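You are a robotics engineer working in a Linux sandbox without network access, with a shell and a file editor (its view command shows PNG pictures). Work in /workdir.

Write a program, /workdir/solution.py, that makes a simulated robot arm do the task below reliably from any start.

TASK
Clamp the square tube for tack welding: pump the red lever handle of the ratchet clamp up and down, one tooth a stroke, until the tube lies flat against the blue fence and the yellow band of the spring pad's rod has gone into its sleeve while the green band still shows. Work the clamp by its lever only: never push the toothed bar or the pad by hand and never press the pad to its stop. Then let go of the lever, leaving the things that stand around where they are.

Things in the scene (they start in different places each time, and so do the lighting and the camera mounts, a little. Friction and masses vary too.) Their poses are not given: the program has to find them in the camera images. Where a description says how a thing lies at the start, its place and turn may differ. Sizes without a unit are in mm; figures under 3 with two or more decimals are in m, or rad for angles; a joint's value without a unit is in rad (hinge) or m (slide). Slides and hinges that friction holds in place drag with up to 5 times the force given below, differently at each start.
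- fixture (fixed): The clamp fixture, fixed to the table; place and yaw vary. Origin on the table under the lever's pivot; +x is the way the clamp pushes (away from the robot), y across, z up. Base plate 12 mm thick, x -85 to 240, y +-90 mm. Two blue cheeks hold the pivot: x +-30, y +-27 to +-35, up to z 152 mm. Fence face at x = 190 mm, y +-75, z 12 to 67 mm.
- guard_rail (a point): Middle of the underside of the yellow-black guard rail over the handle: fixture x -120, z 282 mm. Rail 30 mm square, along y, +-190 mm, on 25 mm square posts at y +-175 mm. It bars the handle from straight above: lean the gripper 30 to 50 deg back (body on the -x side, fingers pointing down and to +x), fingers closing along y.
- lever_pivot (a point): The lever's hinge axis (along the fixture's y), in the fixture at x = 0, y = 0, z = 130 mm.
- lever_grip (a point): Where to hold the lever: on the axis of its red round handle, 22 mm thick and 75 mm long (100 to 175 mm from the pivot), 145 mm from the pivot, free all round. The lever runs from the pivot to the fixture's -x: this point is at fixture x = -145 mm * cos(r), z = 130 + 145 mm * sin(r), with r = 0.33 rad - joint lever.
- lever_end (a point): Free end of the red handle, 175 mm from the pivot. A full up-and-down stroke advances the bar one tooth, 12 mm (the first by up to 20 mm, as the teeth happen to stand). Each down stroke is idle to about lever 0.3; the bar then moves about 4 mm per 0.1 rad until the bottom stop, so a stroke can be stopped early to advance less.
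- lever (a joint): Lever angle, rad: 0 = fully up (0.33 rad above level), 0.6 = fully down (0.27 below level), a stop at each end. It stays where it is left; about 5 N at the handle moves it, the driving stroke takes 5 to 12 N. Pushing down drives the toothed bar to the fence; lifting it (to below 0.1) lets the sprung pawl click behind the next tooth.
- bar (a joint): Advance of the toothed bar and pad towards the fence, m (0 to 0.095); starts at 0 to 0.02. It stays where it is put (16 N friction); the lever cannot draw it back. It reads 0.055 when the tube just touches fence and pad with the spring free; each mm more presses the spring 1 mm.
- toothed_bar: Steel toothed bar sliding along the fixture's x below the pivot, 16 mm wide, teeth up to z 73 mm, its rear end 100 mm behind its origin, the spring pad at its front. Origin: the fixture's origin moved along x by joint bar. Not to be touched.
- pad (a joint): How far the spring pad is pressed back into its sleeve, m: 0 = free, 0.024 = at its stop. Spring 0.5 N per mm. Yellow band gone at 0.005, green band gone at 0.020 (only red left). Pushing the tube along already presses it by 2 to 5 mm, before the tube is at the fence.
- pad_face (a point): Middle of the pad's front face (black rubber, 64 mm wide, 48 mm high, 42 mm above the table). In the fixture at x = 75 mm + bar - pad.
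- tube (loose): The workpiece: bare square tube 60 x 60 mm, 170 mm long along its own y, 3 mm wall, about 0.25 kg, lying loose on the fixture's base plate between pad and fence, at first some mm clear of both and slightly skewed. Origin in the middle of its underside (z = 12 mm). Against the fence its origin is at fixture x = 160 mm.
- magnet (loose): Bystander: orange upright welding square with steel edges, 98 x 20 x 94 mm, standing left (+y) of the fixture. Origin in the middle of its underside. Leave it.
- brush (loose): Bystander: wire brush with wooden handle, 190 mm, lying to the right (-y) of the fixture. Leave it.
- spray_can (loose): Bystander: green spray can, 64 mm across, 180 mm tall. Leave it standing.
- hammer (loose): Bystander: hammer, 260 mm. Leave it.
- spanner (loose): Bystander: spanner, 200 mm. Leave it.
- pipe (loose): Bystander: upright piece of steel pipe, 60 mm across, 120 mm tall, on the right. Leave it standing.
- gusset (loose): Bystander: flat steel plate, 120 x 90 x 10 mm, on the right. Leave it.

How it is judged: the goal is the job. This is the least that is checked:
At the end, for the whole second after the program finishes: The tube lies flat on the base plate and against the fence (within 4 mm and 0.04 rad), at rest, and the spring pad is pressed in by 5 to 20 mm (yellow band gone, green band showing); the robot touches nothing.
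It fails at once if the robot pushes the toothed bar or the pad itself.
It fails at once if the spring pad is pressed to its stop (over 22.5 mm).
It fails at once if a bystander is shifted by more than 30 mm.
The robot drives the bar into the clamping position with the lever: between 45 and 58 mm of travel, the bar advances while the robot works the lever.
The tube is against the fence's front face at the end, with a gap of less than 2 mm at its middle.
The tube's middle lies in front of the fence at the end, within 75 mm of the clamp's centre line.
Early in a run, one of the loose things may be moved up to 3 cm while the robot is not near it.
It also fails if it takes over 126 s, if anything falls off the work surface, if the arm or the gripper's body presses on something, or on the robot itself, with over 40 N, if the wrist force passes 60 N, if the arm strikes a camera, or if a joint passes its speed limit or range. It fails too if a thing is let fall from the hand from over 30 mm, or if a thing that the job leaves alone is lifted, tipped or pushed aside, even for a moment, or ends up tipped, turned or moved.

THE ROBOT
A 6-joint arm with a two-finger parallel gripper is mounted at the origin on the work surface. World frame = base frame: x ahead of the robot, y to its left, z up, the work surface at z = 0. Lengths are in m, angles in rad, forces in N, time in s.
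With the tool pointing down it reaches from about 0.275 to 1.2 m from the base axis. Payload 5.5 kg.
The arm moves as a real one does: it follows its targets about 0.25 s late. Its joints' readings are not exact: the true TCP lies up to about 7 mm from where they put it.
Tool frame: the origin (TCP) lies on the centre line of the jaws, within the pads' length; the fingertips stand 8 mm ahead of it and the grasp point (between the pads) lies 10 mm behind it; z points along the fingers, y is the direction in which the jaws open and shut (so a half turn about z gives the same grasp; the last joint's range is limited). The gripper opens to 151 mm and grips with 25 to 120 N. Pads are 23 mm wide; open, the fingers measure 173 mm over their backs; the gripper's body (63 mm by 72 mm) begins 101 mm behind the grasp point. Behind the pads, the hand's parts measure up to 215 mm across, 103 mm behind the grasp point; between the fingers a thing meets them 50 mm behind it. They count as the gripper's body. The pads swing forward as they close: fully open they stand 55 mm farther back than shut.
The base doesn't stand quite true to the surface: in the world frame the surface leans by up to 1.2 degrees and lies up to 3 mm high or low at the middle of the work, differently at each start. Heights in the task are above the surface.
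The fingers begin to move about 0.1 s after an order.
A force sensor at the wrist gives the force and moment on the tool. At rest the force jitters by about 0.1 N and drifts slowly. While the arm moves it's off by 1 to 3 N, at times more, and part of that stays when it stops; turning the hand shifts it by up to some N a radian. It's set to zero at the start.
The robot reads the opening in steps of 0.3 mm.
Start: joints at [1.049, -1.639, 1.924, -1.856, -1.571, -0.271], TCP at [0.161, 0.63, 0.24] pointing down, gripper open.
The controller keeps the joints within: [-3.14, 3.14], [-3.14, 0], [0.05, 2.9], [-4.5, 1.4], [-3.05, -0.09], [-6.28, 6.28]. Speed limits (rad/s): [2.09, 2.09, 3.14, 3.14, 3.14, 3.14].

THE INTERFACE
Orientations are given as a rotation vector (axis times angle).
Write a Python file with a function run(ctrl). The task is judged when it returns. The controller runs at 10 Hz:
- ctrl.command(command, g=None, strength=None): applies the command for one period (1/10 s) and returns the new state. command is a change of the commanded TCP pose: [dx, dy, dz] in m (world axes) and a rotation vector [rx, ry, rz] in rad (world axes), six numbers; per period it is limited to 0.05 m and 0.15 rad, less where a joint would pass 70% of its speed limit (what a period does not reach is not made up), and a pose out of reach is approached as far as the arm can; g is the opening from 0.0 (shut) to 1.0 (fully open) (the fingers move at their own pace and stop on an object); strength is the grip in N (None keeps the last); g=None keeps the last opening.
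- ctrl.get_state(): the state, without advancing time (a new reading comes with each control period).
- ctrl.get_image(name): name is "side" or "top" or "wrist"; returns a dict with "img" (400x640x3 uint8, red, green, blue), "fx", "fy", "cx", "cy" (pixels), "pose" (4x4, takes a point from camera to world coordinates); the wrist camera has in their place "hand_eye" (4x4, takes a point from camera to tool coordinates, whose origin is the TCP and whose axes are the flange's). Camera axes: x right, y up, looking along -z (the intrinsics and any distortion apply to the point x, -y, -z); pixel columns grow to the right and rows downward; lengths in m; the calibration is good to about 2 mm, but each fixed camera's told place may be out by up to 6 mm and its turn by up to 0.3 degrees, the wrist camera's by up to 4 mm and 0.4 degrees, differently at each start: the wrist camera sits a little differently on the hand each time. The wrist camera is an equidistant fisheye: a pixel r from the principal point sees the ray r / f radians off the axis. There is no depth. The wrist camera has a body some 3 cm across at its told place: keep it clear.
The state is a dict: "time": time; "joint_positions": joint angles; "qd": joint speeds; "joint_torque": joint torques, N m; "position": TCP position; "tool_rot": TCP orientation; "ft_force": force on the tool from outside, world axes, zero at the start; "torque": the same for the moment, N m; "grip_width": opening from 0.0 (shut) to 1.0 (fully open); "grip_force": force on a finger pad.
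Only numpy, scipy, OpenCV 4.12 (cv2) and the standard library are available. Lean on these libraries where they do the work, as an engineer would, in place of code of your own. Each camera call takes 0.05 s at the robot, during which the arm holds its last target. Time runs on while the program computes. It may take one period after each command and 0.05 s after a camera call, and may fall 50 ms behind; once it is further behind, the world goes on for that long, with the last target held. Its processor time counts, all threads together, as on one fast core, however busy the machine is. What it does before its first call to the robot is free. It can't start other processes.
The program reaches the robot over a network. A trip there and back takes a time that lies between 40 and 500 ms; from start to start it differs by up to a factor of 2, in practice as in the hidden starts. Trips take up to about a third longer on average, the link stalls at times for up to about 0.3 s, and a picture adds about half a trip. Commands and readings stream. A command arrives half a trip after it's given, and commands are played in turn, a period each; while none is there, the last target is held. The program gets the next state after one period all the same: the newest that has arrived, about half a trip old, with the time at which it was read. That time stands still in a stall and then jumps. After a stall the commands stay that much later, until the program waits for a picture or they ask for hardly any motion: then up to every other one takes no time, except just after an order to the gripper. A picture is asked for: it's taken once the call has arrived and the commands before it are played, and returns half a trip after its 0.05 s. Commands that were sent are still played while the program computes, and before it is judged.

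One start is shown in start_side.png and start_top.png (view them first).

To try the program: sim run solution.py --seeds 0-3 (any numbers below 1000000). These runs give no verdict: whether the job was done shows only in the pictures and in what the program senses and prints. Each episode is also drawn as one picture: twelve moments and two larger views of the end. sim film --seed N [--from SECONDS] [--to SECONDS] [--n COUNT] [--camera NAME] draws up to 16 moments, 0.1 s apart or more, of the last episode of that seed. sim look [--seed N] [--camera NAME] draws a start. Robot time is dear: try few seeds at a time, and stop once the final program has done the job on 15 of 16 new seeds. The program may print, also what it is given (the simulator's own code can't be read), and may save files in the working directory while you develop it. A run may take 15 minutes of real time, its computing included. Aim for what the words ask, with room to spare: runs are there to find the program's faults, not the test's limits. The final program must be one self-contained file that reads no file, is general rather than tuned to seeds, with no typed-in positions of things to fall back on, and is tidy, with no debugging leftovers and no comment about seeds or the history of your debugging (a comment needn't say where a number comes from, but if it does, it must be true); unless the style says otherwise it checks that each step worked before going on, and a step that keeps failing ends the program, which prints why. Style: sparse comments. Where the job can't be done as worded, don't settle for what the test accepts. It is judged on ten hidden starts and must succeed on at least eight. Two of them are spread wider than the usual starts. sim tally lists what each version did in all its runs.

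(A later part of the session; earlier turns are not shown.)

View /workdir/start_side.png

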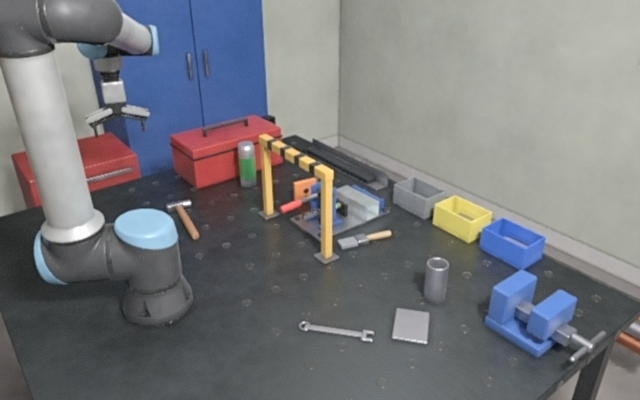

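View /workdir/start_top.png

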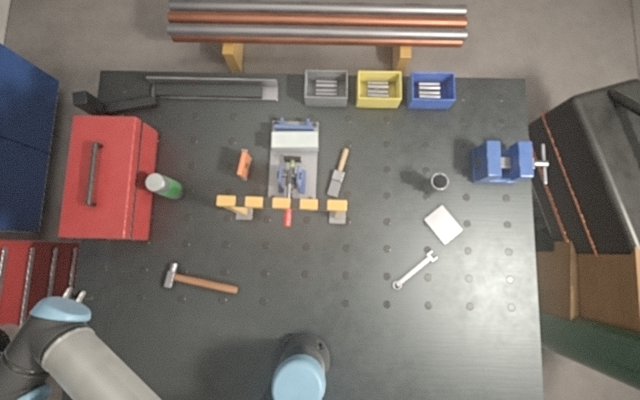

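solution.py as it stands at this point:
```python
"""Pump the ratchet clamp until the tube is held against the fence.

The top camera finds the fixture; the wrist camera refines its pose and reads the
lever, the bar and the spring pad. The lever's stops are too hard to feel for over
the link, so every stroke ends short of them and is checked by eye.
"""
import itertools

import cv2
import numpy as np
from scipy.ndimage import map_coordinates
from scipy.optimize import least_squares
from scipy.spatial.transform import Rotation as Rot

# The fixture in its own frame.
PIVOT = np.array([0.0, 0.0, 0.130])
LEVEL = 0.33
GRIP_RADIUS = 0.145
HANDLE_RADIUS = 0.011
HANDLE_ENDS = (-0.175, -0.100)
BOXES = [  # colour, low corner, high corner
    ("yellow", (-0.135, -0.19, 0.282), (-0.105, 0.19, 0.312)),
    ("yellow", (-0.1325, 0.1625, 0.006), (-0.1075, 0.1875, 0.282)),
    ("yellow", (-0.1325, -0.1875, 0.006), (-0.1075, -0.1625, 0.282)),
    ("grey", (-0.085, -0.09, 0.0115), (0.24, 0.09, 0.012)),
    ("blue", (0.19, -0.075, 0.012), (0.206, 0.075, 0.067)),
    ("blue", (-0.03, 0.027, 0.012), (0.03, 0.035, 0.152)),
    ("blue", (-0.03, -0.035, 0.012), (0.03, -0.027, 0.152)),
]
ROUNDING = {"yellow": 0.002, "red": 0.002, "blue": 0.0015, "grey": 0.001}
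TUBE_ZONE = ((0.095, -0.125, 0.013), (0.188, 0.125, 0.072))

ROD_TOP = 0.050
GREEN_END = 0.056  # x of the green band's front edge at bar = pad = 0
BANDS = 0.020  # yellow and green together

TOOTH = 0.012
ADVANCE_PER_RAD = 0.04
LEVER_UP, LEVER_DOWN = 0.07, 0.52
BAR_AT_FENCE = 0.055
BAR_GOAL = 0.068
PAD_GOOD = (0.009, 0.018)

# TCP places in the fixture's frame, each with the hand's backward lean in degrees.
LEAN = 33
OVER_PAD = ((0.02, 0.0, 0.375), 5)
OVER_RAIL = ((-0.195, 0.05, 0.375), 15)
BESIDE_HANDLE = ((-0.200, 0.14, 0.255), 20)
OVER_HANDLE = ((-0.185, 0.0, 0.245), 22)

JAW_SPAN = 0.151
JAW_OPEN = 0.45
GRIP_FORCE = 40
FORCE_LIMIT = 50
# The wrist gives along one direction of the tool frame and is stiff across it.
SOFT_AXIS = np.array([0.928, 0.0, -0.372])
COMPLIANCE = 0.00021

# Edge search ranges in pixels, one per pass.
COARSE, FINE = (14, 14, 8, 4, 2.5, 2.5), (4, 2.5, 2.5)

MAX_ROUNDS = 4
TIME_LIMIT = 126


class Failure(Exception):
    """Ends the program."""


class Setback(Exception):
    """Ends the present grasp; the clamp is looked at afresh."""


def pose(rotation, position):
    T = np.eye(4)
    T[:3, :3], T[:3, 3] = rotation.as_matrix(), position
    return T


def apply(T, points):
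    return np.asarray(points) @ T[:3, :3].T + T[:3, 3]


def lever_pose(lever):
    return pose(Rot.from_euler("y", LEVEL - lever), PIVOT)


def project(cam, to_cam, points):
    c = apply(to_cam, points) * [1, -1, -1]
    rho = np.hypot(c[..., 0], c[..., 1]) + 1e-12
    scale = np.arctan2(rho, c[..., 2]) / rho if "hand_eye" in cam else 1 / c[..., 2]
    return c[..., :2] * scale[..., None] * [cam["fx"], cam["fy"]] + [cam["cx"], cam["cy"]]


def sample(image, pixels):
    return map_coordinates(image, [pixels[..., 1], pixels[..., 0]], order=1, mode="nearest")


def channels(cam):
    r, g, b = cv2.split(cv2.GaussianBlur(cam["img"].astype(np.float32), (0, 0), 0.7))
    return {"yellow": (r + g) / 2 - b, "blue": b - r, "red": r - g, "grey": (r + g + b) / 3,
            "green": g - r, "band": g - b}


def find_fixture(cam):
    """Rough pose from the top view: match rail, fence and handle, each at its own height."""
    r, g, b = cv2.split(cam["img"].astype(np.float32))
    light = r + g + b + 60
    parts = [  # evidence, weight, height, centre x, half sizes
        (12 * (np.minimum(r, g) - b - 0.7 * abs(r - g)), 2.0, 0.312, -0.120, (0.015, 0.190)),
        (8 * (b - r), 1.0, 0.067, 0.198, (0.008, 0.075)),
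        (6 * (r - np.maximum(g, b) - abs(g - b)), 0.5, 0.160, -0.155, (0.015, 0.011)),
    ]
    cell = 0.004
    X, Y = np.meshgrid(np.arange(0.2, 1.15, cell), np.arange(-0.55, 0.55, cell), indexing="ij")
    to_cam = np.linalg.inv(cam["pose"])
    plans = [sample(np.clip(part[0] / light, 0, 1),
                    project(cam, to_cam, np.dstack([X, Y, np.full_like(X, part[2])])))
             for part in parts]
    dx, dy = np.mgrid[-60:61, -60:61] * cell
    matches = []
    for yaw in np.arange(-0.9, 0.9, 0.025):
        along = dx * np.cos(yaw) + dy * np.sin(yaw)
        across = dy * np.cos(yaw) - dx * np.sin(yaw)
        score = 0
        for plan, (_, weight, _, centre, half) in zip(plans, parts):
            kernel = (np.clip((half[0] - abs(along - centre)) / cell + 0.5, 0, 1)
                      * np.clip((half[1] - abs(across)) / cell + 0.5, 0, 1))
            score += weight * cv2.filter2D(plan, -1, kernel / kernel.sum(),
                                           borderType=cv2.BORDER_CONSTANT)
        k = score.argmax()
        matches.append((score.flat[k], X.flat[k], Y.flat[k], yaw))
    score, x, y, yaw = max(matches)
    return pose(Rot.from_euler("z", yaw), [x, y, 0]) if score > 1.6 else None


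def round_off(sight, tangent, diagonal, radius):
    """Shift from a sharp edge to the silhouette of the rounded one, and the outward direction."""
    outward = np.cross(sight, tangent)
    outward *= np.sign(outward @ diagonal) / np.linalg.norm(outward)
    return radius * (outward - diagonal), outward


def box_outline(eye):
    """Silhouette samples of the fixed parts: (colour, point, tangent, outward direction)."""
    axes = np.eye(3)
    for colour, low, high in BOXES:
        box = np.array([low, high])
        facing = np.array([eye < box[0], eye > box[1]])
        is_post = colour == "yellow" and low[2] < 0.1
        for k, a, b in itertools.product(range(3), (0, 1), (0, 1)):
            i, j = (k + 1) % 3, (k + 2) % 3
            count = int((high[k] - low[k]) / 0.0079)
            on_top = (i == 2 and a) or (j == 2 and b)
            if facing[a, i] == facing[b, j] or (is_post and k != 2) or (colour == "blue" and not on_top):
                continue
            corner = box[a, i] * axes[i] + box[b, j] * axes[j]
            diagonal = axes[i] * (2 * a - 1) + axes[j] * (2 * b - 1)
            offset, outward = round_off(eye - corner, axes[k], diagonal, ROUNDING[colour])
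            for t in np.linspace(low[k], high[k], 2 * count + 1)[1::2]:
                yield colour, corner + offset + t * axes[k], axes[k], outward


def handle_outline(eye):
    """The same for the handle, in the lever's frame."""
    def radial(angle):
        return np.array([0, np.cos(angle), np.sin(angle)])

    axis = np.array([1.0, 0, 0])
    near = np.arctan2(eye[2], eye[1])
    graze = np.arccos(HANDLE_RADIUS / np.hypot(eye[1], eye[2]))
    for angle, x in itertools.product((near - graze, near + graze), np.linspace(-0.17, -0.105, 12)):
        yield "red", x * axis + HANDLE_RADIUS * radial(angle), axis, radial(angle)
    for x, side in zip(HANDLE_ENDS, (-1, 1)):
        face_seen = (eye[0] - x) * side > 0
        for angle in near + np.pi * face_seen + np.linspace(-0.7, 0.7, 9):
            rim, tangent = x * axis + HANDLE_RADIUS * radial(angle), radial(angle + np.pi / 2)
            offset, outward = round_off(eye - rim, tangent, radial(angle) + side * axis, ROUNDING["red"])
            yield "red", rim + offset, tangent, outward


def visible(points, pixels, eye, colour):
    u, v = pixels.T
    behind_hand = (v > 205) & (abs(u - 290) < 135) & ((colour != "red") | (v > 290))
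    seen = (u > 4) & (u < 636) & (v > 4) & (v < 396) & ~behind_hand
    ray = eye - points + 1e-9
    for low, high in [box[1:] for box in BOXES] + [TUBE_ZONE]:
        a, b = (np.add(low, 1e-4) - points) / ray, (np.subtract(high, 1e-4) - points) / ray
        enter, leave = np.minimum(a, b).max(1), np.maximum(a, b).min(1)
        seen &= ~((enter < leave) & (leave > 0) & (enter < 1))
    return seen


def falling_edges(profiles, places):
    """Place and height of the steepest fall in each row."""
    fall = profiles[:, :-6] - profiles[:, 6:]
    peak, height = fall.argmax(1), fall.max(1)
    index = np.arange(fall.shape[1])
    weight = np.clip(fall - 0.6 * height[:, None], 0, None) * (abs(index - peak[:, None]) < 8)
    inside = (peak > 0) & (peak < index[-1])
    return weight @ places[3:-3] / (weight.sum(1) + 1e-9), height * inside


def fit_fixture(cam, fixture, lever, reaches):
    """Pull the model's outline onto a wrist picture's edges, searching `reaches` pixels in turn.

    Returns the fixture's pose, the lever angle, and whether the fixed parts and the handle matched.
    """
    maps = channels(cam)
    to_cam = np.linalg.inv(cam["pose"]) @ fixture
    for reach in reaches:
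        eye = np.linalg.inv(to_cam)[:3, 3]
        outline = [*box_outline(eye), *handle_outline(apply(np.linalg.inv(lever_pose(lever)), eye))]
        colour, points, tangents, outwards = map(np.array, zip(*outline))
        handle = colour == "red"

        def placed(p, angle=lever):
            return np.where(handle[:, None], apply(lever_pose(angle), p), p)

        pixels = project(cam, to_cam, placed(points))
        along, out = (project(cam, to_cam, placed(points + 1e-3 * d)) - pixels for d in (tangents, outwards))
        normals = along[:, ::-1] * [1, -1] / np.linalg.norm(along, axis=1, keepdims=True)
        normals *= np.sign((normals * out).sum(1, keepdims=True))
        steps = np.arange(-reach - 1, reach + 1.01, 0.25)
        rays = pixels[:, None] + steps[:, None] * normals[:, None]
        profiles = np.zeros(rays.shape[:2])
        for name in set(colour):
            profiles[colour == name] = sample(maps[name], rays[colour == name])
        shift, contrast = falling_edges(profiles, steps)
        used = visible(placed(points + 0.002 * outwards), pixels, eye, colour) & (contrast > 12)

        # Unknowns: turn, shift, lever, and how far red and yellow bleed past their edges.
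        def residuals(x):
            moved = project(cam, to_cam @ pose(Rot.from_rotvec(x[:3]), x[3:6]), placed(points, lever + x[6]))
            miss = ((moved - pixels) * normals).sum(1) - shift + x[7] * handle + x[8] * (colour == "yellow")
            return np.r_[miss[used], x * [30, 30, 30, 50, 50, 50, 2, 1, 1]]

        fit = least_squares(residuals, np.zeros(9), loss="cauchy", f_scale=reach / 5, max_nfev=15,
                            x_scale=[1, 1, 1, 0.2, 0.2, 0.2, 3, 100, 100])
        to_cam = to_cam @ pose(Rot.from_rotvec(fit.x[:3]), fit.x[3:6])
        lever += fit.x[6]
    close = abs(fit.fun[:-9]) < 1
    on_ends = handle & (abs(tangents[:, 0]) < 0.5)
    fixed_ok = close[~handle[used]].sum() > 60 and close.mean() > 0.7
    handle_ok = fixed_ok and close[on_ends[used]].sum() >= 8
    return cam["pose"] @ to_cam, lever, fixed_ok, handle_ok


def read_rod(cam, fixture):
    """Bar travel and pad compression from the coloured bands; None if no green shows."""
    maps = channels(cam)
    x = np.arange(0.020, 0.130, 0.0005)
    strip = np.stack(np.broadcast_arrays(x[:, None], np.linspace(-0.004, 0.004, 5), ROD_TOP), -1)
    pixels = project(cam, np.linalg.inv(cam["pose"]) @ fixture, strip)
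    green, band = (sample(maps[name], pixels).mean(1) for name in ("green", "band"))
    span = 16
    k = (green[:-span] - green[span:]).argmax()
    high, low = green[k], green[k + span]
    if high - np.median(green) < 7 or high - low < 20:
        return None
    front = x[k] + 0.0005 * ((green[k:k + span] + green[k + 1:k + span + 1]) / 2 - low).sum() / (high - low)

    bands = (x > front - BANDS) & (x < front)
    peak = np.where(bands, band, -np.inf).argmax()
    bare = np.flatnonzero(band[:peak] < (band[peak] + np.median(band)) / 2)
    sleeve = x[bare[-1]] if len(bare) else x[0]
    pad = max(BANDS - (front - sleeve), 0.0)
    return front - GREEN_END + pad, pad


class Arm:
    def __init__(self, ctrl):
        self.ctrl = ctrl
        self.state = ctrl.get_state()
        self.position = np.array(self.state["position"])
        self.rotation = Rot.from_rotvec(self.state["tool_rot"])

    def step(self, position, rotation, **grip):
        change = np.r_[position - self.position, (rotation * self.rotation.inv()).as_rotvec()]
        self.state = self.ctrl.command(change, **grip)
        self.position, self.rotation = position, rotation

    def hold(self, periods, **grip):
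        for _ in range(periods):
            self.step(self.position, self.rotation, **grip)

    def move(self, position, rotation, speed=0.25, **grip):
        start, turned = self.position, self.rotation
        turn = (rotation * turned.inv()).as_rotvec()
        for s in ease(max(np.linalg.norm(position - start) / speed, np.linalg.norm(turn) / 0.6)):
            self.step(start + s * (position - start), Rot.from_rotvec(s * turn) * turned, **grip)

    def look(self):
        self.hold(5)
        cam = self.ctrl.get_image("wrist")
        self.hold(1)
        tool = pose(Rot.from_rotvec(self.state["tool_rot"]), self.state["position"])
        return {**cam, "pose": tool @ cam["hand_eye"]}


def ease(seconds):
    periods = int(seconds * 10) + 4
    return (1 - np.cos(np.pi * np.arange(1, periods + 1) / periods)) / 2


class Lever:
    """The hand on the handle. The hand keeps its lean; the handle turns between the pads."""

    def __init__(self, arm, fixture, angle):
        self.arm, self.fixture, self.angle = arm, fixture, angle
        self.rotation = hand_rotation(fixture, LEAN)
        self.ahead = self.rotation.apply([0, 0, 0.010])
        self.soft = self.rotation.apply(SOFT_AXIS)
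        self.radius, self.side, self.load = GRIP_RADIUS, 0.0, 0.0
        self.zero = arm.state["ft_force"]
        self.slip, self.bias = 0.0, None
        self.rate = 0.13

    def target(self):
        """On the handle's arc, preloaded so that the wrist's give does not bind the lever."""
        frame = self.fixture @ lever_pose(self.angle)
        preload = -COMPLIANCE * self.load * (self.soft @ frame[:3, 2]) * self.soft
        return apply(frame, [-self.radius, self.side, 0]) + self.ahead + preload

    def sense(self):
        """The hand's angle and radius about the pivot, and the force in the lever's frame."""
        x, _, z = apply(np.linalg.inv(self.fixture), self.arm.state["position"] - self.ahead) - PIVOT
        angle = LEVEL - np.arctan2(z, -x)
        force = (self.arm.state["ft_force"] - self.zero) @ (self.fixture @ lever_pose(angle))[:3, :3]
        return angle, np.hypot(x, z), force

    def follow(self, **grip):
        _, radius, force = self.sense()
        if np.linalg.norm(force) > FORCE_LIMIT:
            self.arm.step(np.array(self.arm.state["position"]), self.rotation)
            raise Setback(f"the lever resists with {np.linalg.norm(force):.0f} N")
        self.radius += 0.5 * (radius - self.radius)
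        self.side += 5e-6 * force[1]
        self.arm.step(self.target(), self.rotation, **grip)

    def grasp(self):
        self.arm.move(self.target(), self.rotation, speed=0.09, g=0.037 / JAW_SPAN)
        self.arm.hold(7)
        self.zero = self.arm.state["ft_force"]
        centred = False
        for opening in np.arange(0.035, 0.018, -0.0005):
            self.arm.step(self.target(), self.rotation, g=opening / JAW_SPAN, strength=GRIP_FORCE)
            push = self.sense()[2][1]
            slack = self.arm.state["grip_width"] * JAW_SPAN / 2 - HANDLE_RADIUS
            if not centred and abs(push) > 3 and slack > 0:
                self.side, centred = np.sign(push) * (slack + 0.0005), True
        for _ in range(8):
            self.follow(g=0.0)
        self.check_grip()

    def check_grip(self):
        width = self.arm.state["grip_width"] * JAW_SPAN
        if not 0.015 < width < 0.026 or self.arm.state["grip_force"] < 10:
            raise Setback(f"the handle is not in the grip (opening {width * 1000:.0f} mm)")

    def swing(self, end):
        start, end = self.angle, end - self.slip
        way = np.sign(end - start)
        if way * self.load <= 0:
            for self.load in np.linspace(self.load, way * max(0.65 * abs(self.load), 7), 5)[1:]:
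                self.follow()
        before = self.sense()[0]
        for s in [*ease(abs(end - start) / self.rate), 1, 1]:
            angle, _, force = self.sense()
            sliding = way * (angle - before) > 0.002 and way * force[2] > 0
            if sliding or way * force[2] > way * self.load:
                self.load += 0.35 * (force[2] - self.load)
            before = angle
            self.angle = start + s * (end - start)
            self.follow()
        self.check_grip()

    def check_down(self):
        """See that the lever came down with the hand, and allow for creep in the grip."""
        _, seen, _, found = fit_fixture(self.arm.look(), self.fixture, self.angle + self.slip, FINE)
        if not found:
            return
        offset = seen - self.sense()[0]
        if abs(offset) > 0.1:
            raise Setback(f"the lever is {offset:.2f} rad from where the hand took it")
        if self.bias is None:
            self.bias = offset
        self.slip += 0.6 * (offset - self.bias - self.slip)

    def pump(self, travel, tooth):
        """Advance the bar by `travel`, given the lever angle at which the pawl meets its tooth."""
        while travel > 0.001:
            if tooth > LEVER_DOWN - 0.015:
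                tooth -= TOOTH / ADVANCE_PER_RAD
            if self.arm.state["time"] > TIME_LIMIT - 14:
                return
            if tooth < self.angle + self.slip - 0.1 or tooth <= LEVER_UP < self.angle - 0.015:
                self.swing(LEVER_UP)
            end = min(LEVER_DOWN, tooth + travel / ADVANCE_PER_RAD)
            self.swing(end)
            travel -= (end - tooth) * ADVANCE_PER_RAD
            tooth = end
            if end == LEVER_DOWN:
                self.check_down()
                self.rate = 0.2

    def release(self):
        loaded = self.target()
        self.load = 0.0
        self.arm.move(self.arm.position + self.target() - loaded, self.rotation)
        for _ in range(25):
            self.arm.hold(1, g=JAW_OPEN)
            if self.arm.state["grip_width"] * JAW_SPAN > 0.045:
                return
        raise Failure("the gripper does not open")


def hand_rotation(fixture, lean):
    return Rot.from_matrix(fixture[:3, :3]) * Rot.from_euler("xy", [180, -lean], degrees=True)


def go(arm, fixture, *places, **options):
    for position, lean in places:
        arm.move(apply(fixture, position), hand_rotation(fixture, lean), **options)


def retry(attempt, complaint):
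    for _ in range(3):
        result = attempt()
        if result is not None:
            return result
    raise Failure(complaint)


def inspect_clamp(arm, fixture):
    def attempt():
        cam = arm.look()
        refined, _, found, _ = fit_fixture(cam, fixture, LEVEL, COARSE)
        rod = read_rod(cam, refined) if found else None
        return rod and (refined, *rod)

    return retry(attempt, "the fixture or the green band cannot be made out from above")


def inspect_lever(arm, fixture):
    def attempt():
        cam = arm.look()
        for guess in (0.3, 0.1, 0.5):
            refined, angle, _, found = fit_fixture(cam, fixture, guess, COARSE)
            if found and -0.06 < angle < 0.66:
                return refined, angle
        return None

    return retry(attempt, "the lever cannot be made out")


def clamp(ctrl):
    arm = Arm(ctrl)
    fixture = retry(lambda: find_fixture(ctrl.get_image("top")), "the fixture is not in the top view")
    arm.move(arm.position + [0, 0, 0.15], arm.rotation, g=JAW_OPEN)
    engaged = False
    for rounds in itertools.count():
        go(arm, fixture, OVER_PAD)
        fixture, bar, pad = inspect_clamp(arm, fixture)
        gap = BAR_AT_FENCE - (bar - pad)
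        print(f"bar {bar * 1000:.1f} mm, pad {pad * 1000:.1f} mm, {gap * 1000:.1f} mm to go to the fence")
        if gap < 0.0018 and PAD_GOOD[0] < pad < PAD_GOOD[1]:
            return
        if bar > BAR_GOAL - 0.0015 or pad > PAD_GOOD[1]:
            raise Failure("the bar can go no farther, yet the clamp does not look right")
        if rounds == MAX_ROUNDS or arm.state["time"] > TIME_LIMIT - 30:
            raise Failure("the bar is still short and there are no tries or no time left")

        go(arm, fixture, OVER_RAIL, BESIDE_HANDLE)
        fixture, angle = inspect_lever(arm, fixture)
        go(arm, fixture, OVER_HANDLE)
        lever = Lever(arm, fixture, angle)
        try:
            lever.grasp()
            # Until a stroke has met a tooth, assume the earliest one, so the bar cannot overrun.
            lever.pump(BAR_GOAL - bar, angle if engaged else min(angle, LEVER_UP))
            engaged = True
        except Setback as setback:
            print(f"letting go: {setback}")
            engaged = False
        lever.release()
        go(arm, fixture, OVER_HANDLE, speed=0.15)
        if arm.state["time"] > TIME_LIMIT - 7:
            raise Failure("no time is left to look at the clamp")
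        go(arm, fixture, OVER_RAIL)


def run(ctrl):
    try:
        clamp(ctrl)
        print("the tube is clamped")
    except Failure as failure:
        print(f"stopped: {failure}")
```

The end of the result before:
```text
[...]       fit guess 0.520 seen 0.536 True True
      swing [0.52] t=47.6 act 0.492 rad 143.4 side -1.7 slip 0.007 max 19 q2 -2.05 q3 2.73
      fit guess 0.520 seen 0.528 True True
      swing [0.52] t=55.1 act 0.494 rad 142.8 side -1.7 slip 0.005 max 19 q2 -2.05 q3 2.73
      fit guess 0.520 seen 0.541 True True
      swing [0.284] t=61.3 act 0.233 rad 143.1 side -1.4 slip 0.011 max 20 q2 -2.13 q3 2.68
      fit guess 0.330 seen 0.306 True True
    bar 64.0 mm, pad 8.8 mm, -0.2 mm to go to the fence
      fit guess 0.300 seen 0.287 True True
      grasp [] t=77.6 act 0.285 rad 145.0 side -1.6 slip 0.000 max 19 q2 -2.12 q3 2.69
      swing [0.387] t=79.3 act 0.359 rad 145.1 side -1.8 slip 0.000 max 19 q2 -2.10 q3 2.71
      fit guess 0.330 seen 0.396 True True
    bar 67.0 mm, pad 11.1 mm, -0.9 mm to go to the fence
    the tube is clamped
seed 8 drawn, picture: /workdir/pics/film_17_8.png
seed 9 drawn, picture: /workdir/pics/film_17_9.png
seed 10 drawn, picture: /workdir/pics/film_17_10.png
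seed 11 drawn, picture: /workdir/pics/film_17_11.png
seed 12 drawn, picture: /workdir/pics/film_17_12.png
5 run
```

```bash
cd /workdir; cat > scan.py <<'E'
from solution import *
import pickle,subprocess,os
cam=pickle.load(open('p0.pkl','rb'))['top']
for s in range(13,93):
    p=subprocess.run(['sim','look','--seed',str(s),'--camera','top'],capture_output=True,text=True).stdout.split()[-1]
    F=find_fixture({**cam,'img':cv2.imread(p)[...,::-1].copy()})
    if F is None:print(s,'NONE');continue
    w=apply(F,[-.35,0,0]);print(s,'%.3f %.3f yaw %.2f r %.3f'%(F[0,3],F[1,3],np.arcsin(F[1,0]),np.hypot(*w[:2])))
E
time python3 scan.py > scan.txt; sort -k7 -n scan.txt
```

```text
21 NONE
85 0.596 0.014 yaw 0.00 r 0.246
34 0.596 0.018 yaw 0.08 r 0.247
30 0.588 -0.042 yaw 0.08 r 0.249
16 0.600 -0.006 yaw -0.07 r 0.252
40 0.580 -0.022 yaw -0.27 r 0.254
39 0.604 -0.062 yaw -0.10 r 0.257
54 0.604 0.054 yaw 0.05 r 0.257
57 0.592 0.054 yaw -0.10 r 0.259
74 0.608 0.074 yaw 0.10 r 0.263
67 0.584 -0.170 yaw -0.15 r 0.265
69 0.612 0.062 yaw 0.13 r 0.265
68 0.604 -0.038 yaw 0.10 r 0.266
86 0.612 0.014 yaw -0.07 r 0.266
82 0.608 0.082 yaw 0.25 r 0.269
29 0.612 0.010 yaw -0.12 r 0.270
35 0.612 -0.022 yaw -0.17 r 0.270
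20 0.596 -0.114 yaw 0.00 r 0.271
31 0.596 -0.130 yaw -0.05 r 0.271
36 0.620 -0.026 yaw -0.07 r 0.271
37 0.616 0.082 yaw 0.13 r 0.271
70 0.608 0.090 yaw 0.28 r 0.271
81 0.608 -0.058 yaw 0.08 r 0.272
92 0.596 -0.146 yaw -0.10 r 0.272
24 0.616 -0.070 yaw -0.02 r 0.273
64 0.620 -0.058 yaw -0.10 r 0.273
71 0.620 0.066 yaw 0.08 r 0.274
43 0.612 -0.082 yaw 0.03 r 0.277
61 0.604 0.150 yaw 0.13 r 0.278
90 0.568 0.154 yaw -0.05 r 0.278
72 0.612 -0.142 yaw -0.27 r 0.279
45 0.624 0.026 yaw 0.18 r 0.282
91 0.628 -0.014 yaw -0.12 r 0.282
13 0.588 0.098 yaw -0.15 r 0.285
66 0.612 -0.094 yaw 0.05 r 0.285
65 0.596 0.066 yaw -0.20 r 0.287
59 0.636 -0.034 yaw -0.10 r 0.288
88 0.636 0.038 yaw 0.10 r 0.288
32 0.640 -0.014 yaw -0.07 r 0.291
49 0.616 -0.098 yaw 0.08 r 0.294
48 0.644 0.022 yaw 0.08 r 0.295
51 0.620 -0.170 yaw -0.20 r 0.295
17 0.640 -0.082 yaw -0.10 r 0.296
89 0.548 0.102 yaw -0.30 r 0.296
22 0.572 -0.170 yaw 0.08 r 0.297
26 0.556 -0.178 yaw 0.10 r 0.297
83 0.604 -0.186 yaw -0.10 r 0.297
55 0.612 0.070 yaw -0.17 r 0.298
41 0.620 -0.046 yaw 0.20 r 0.300
63 0.640 0.086 yaw 0.03 r 0.300
53 0.616 -0.018 yaw 0.28 r 0.301
58 0.536 0.162 yaw -0.20 r 0.301
75 0.608 -0.106 yaw 0.13 r 0.301
25 0.592 -0.198 yaw -0.05 r 0.302
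33 0.596 0.106 yaw -0.17 r 0.302
78 0.644 0.046 yaw 0.20 r 0.302
84 0.640 0.122 yaw 0.23 r 0.302
15 0.636 -0.066 yaw -0.30 r 0.304
62 0.648 0.014 yaw -0.10 r 0.304
73 0.608 -0.042 yaw 0.28 r 0.304
28 0.556 0.106 yaw -0.30 r 0.305
27 0.656 -0.034 yaw -0.12 r 0.309
87 0.652 0.066 yaw 0.00 r 0.309
77 0.660 -0.070 yaw -0.12 r 0.314
79 0.652 -0.110 yaw -0.30 r 0.318
14 0.612 -0.118 yaw 0.18 r 0.322
47 0.664 -0.050 yaw -0.20 r 0.322
19 0.532 0.178 yaw -0.25 r 0.327
38 0.632 -0.158 yaw 0.05 r 0.333
44 0.608 -0.086 yaw 0.30 r 0.333
52 0.636 0.054 yaw -0.27 r 0.334
50 0.668 0.046 yaw 0.28 r 0.335
42 0.664 -0.082 yaw 0.10 r 0.337
56 0.660 -0.074 yaw 0.15 r 0.338
18 0.640 0.070 yaw -0.27 r 0.345
46 0.616 -0.202 yaw 0.08 r 0.351
76 0.648 0.230 yaw 0.13 r 0.354
80 0.608 -0.258 yaw 0.03 r 0.371
60 0.556 -0.206 yaw 0.28 r 0.372
23 0.656 0.134 yaw -0.25 r 0.386

real	3m27.414s
user	0m56.070s
sys	0m1.148s
```

```bash
cd /workdir; cat > sc2.py <<'E'
import pickle,glob,re
src=open('solution.py').read().replace("    return pose(Rot.from_euler(\"z\", yaw), [x, y, 0]) if score > 1.6 else None","    return score,x,y,yaw,[round(float(np.clip(p[0]/light,0,1).max()),2) for p in parts]")
exec(src)
cam=pickle.load(open('p0.pkl','rb'))['top']
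R=[]
for p in sorted(glob.glob('pics/look_*.png')):
    R.append((find_fixture({**cam,'img':cv2.imread(p)[...,::-1].copy()}),p))
R.sort(key=lambda r:r[0][0])
for r,p in R[:10]+R[-2:]:print(p,np.round(r[:4],3))
I=[cv2.imread(p) for r,p in R[:6]]
cv2.imwrite('a.png',np.vstack([np.hstack(I[:3]),np.hstack(I[3:])]))
E
python3 sc2.py
```

View /workdir/a.png

```text
pics/look_15.png [ 1.505  0.632  0.11  -0.225]
pics/look_65.png [1.642 0.62  0.066 0.075]
pics/look_19.png [ 1.669  0.592 -0.198 -0.05 ]
pics/look_35.png [ 1.701  0.62  -0.046  0.2  ]
pics/look_30.png [ 1.769  0.62  -0.026 -0.075]
pics/look_36.png [ 1.808  0.664 -0.082  0.1  ]
pics/look_7.png [ 1.88   0.588  0.098 -0.15 ]
pics/look_73.png [ 1.893  0.652 -0.11  -0.3  ]
pics/look_33.png [ 1.914  0.604 -0.062 -0.1  ]
pics/look_62.png [ 1.955  0.604 -0.038  0.1  ]
pics/look_5.png [ 2.844  0.612  0.026 -0.125]
pics/look_37.png [ 2.924  0.612 -0.082  0.025]
```

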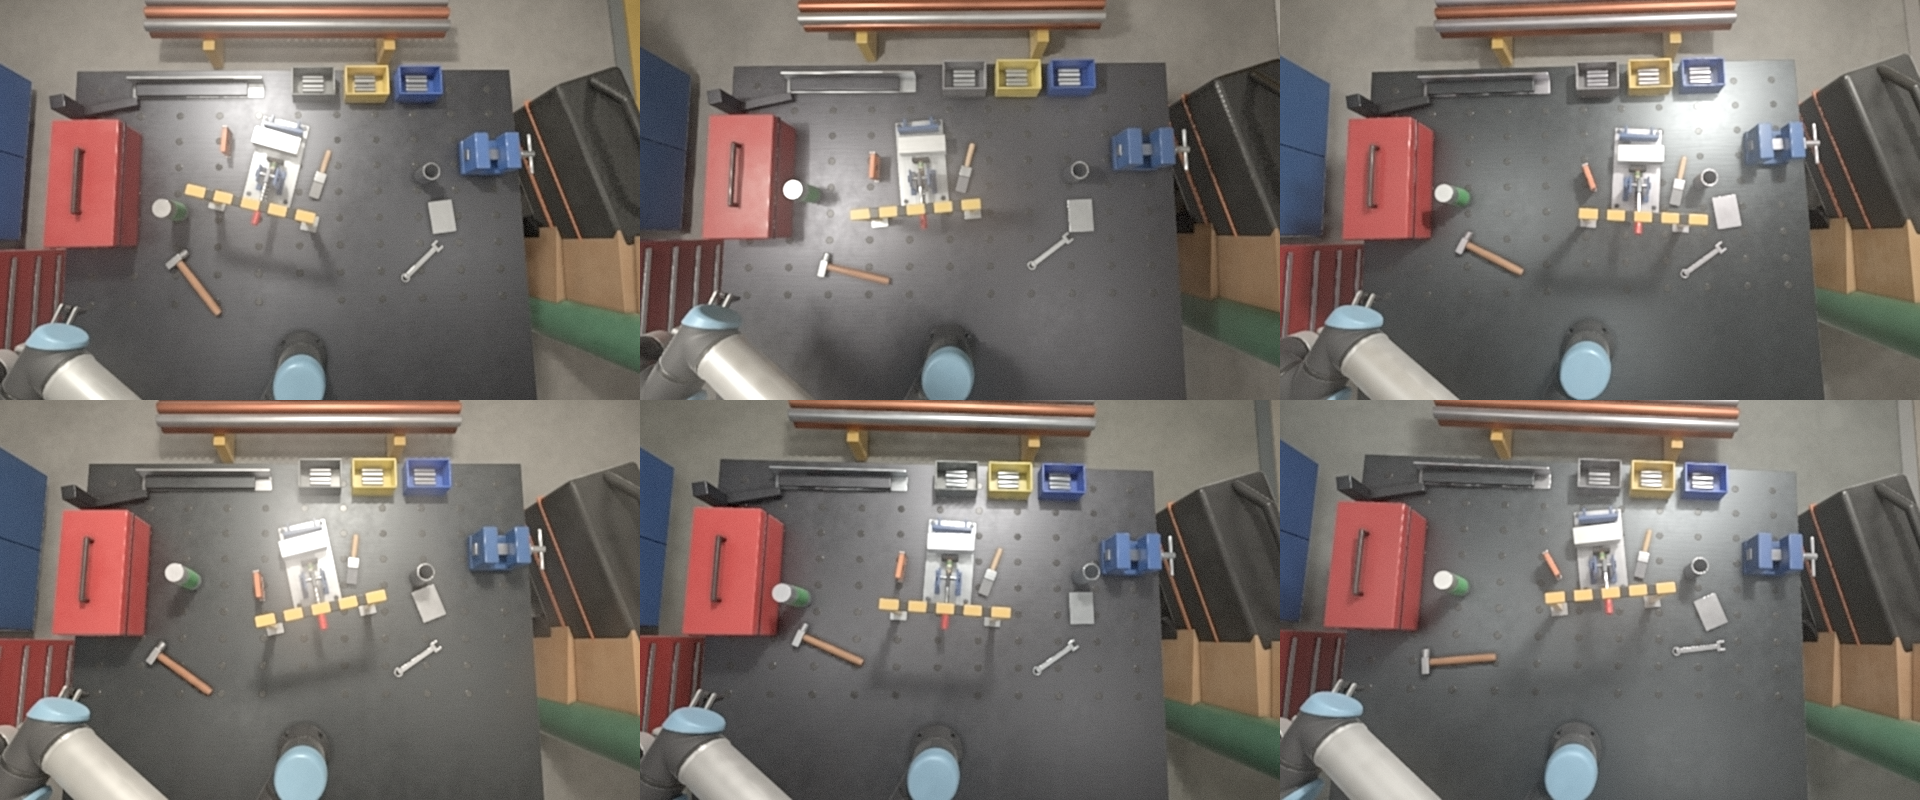

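```bash
cd /workdir; python3 - <<'E'
s=open('solution.py').read()
s=s.replace("(12 * (np.minimum(r, g) - b - 0.7 * abs(r - g)), 2.0,","(14 * (np.minimum(r, g) - b - 0.5 * abs(r - g)), 2.0,").replace("(8 * (b - r), 1.0,","(10 * (b - r), 0.6,").replace("(6 * (r - np.maximum(g, b) - abs(g - b)), 0.5,","(8 * (r - np.maximum(g, b) - abs(g - b)), 0.6,")
s=s.replace("score > 1.6","score > 1.2")
s=s.replace("LEVER_UP, LEVER_DOWN = 0.07, 0.52","LEVER_UP, LEVER_DOWN = 0.06, 0.52").replace("PAD_GOOD = (0.009, 0.018)","PAD_GOOD = (0.0085, 0.017)")
a=s.index("    def pump(");b=s.index("    def release(")
s=s[:a]+'''    def pump(self, travel, engaged):
        """Advance the bar by at most `travel`; by just that if the pawl is `engaged` with a tooth."""
        if not engaged and self.angle > LEVER_UP + 0.02:
            self.swing(LEVER_UP)
        tooth = self.angle  # the earliest lever angle at which the pawl can meet a tooth
        while travel > 0.001 and self.arm.state["time"] < TIME_LIMIT - 17:
            if tooth > LEVER_DOWN - 0.02:
                self.swing(LEVER_UP)
                tooth -= TOOTH / ADVANCE_PER_RAD
            end = min(LEVER_DOWN, tooth + travel / ADVANCE_PER_RAD)
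            self.swing(end)
            if end == LEVER_DOWN and end - tooth > 0.2:
                self.check_down()
                self.rate = 0.2
            travel -= (end - tooth) * ADVANCE_PER_RAD
            tooth = end

'''+s[b:]
s=s.replace('''            # Until a stroke has met a tooth, assume the earliest one, so the bar cannot overrun.
            lever.pump(BAR_GOAL - bar, angle if engaged else min(angle, LEVER_UP))''','''            lever.pump(BAR_GOAL - bar, engaged)''')
s=s.replace('''    def look(self):
        self.hold(5)''','''    def resync(self):
        """At rest and free: take up any motion that the controller cut short."""
        rotation = Rot.from_rotvec(self.state["tool_rot"])
        if (np.linalg.norm(self.state["position"] - self.position) > 0.003
                or (rotation * self.rotation.inv()).magnitude() > 0.01):
            self.position, self.rotation = np.array(self.state["position"]), rotation

    def look(self):
        self.hold(5)''')
s=s.replace('''        cam = arm.look()
''','''        cam = arm.look()
        arm.resync()
''')
s=s.replace('''        self.zero = self.arm.state["ft_force"]
        centred''','''        if np.linalg.norm(self.arm.state["position"] - self.target()) > 0.01:
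            raise Setback("the hand did not arrive at the handle")
        self.zero = self.arm.state["ft_force"]
        centred''')
s=s.replace('''            for self.load in np.linspace(self.load, way * max(0.65 * abs(self.load), 7), 5)[1:]:
                self.follow()''','''            for load in np.linspace(self.load, way * max(0.65 * abs(self.load), 7), 5)[1:]:
                self.load = load
                self.follow()''')
s=s.replace("""over
the link, so every stroke ends short of them and is checked by eye.""","""over
the link, so every stroke ends short of them. The pad is hidden from the hand while
it pumps, so the work goes in rounds: look at the pad, pump, let go, look again.""")
open('solution.py','w').write(s)
E
cat > sc2.py <<'E'
import pickle,glob,re
src=open('solution.py').read().replace("    return pose(Rot.from_euler(\"z\", yaw), [x, y, 0]) if score > 1.2 else None","    return score,x,y,yaw,M[np.hypot(X-x,Y-y)>.1].max(),M[np.hypot(X-x,Y-y)>.3].max()").replace("        k = score.argmax()","        k = score.argmax();M=np.maximum(score,M) if matches else score")
exec(src)
cam=pickle.load(open('p0.pkl','rb'))['top']
R=np.array([find_fixture({**cam,'img':cv2.imread(p)[...,::-1].copy()}) for p in sorted(glob.glob('pics/look_*.png'))])
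print(R[R[:,0].argsort()][:6].round(2));print((R[:,0]-R[:,4]).min(),R[:,5].max(),R.min(0),R.max(0))
E
python3 sc2.py; (cat solution.py dbg.py; echo VERB=0) > t.py;  sim run t.py --seeds 21,41,60,85 | grep -v "swing \[0.06"
```

```text
[[ 2.02  0.63  0.11 -0.22  1.2   1.2 ]
 [ 2.05  0.62  0.07  0.08  1.23  1.23]
 [ 2.1   0.62 -0.05  0.2   1.3   1.3 ]
 [ 2.12  0.6  -0.2  -0.05  1.15  0.87]
 [ 2.19  0.59  0.1  -0.15  1.3   1.3 ]
 [ 2.2   0.62 -0.03 -0.07  1.16  1.16]]
0.8030928373336792 1.5174425840377808 [ 2.02106571  0.532      -0.258      -0.3         1.14642     0.87458134] [2.91302013 0.668      0.23       0.3        1.53859603 1.51744258]
seed 21: ran (86.68 s, 0.64 s of it while the program computed)
  peaks (forces smoothed over 0.04 s; joint_speed as a share of its limit): {'wrist_N': 22.59, 'joint_speed': 0.3}
  printed:
    /workdir/rec/648_106.pkl yaw -0.25
      fit guess 0.330 seen 0.121 True True
    bar 3.4 mm, pad 0.0 mm, 51.6 mm to go to the fence
      fit guess 0.300 seen 0.242 True True
      grasp [] t=16.9 act 0.242 rad 145.2 side 2.0 slip 0.000 max 12 q2 -1.98 q3 2.61
      swing [0.52] t=23.7 act 0.514 rad 145.4 side 1.8 slip 0.000 max 16 q2 -1.89 q3 2.66
      fit guess 0.520 seen 0.483 True True
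      swing [0.52] t=31.3 act 0.508 rad 145.1 side 1.8 slip 0.000 max 21 q2 -1.89 q3 2.66
      fit guess 0.520 seen 0.484 True True
      swing [0.52] t=38.9 act 0.507 rad 144.6 side 1.8 slip 0.001 max 21 q2 -1.89 q3 2.66
      fit guess 0.520 seen 0.485 True True
      swing [0.52] t=46.4 act 0.504 rad 144.2 side 1.8 slip 0.003 max 22 q2 -1.89 q3 2.66
      fit guess 0.520 seen 0.484 True True
      swing [0.474] t=53.7 act 0.456 rad 143.9 side 1.9 slip 0.004 max 21 q2 -1.91 q3 2.65
      fit guess 0.330 seen 0.464 True True
    bar 58.0 mm, pad 2.5 mm, -0.5 mm to go to the fence
      fit guess 0.300 seen 0.492 True True
      grasp [] t=70.2 act 0.491 rad 145.0 side 2.2 slip 0.000 max 13 q2 -1.91 q3 2.66
      swing [0.52] t=71.4 act 0.508 rad 145.2 side 2.1 slip 0.000 max 12 q2 -1.90 q3 2.66
      swing [0.442] t=79.8 act 0.434 rad 144.8 side 2.2 slip 0.000 max 24 q2 -1.93 q3 2.65
      fit guess 0.330 seen 0.413 True True
    bar 68.5 mm, pad 12.2 mm, -1.3 mm to go to the fence
    the tube is clamped
seed 41: ran (59.56 s, 0.66 s of it while the program computed)
  peaks (forces smoothed over 0.04 s; joint_speed as a share of its limit): {'wrist_N': 24.39, 'joint_speed': 0.36}
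  printed:
    /workdir/rec/592_-25.pkl yaw 0.22
      fit guess 0.330 seen 0.133 True True
    bar 10.8 mm, pad 0.0 mm, 44.2 mm to go to the fence
      fit guess 0.300 seen 0.218 True True
      grasp [] t=17.1 act 0.219 rad 145.3 side -0.5 slip 0.000 max 12 q2 -2.42 q3 2.66
      swing [0.52] t=23.8 act 0.511 rad 144.9 side 0.1 slip 0.000 max 17 q2 -2.37 q3 2.73
      fit guess 0.520 seen 0.522 True True
      swing [0.52] t=31.3 act 0.504 rad 144.3 side 0.0 slip 0.000 max 18 q2 -2.37 q3 2.73
      fit guess 0.520 seen 0.524 True True
      swing [0.52] t=38.9 act 0.503 rad 143.7 side 0.0 slip 0.001 max 19 q2 -2.37 q3 2.73
      fit guess 0.520 seen 0.523 True True
      swing [0.52] t=46.5 act 0.502 rad 143.1 side 0.0 slip 0.002 max 20 q2 -2.36 q3 2.73
      fit guess 0.520 seen 0.524 True True
      swing [0.29] t=52.9 act 0.263 rad 143.1 side -0.3 slip 0.003 max 21 q2 -2.41 q3 2.68
      fit guess 0.330 seen 0.320 True False
    bar 65.0 mm, pad 9.9 mm, -0.1 mm to go to the fence
    the tube is clamped
seed 60: ran (88.08 s, 0.68 s of it while the program computed)
  peaks (forces smoothed over 0.04 s; joint_speed as a share of its limit): {'wrist_N': 20.91, 'joint_speed': 0.43}
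  printed:
    /workdir/rec/544_-205.pkl yaw 0.30
      fit guess 0.330 seen 0.393 True False
    bar 0.9 mm, pad 0.0 mm, 54.1 mm to go to the fence
      fit guess 0.300 seen 0.368 True True
      grasp [] t=17.8 act 0.368 rad 145.3 side 1.7 slip 0.000 max 4 q2 -2.09 q3 2.55
      swing [0.52] t=25.6 act 0.514 rad 145.2 side 2.2 slip 0.000 max 18 q2 -2.06 q3 2.58
      fit guess 0.520 seen 0.533 True True
      swing [0.52] t=33.2 act 0.502 rad 144.9 side 2.2 slip 0.000 max 18 q2 -2.06 q3 2.57
      fit guess 0.520 seen 0.534 True True
      swing [0.52] t=40.8 act 0.508 rad 144.5 side 2.2 slip 0.000 max 19 q2 -2.06 q3 2.58
      fit guess 0.520 seen 0.537 True True
      swing [0.52] t=48.4 act 0.507 rad 144.1 side 2.1 slip 0.002 max 19 q2 -2.06 q3 2.58
      fit guess 0.520 seen 0.533 True True
      swing [0.52] t=55.8 act 0.507 rad 143.7 side 2.2 slip 0.002 max 20 q2 -2.06 q3 2.58
      fit guess 0.520 seen 0.543 True True
      fit guess 0.330 seen 0.550 True True
    bar 61.5 mm, pad 6.3 mm, -0.2 mm to go to the fence
      fit guess 0.300 seen 0.529 True True
      grasp [] t=73.2 act 0.528 rad 145.2 side 1.8 slip 0.000 max 5 q2 -2.05 q3 2.58
      swing [0.392] t=81.3 act 0.388 rad 145.2 side 2.1 slip 0.000 max 21 q2 -2.09 q3 2.55
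      fit guess 0.330 seen 0.416 True True
    bar 68.5 mm, pad 12.4 mm, -1.1 mm to go to the fence
    the tube is clamped
seed 85: ran (61.81 s, 0.65 s of it while the program computed)
  peaks (forces smoothed over 0.04 s; joint_speed as a share of its limit): {'wrist_N': 20.32, 'joint_speed': 0.41}
  printed:
    /workdir/rec/604_18.pkl yaw -0.02
      fit guess 0.330 seen 0.263 True True
    bar 9.2 mm, pad 0.0 mm, 45.8 mm to go to the fence
      fit guess 0.300 seen 0.267 True True
      grasp [] t=17.4 act 0.269 rad 145.2 side -1.0 slip 0.000 max 11 q2 -2.42 q3 2.74
      swing [0.52] t=24.4 act 0.506 rad 145.0 side -0.6 slip 0.000 max 16 q2 -2.35 q3 2.80
      fit guess 0.520 seen 0.494 True True
      swing [0.52] t=32.2 act 0.474 rad 144.5 side -0.6 slip 0.000 max 17 q2 -2.36 q3 2.79
      fit guess 0.520 seen 0.496 True True
      swing [0.52] t=40.0 act 0.490 rad 143.9 side -0.6 slip 0.001 max 18 q2 -2.35 q3 2.79
      fit guess 0.520 seen 0.495 True True
      swing [0.52] t=47.8 act 0.488 rad 143.4 side -0.7 slip 0.002 max 20 q2 -2.35 q3 2.79
      fit guess 0.520 seen 0.502 True True
      swing [0.331] t=54.6 act 0.281 rad 143.1 side -0.8 slip 0.007 max 20 q2 -2.41 q3 2.75
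      fit guess 0.330 seen 0.331 True True
    bar 65.5 mm, pad 9.5 mm, -1.0 mm to go to the fence
    the tube is clamped
seed 21 drawn, picture: /workdir/pics/film_21_21.png
seed 41 drawn, picture: /workdir/pics/film_21_41.png
seed 60 drawn, picture: /workdir/pics/film_21_60.png
seed 85 drawn, picture: /workdir/pics/film_21_85.png
4 run
```

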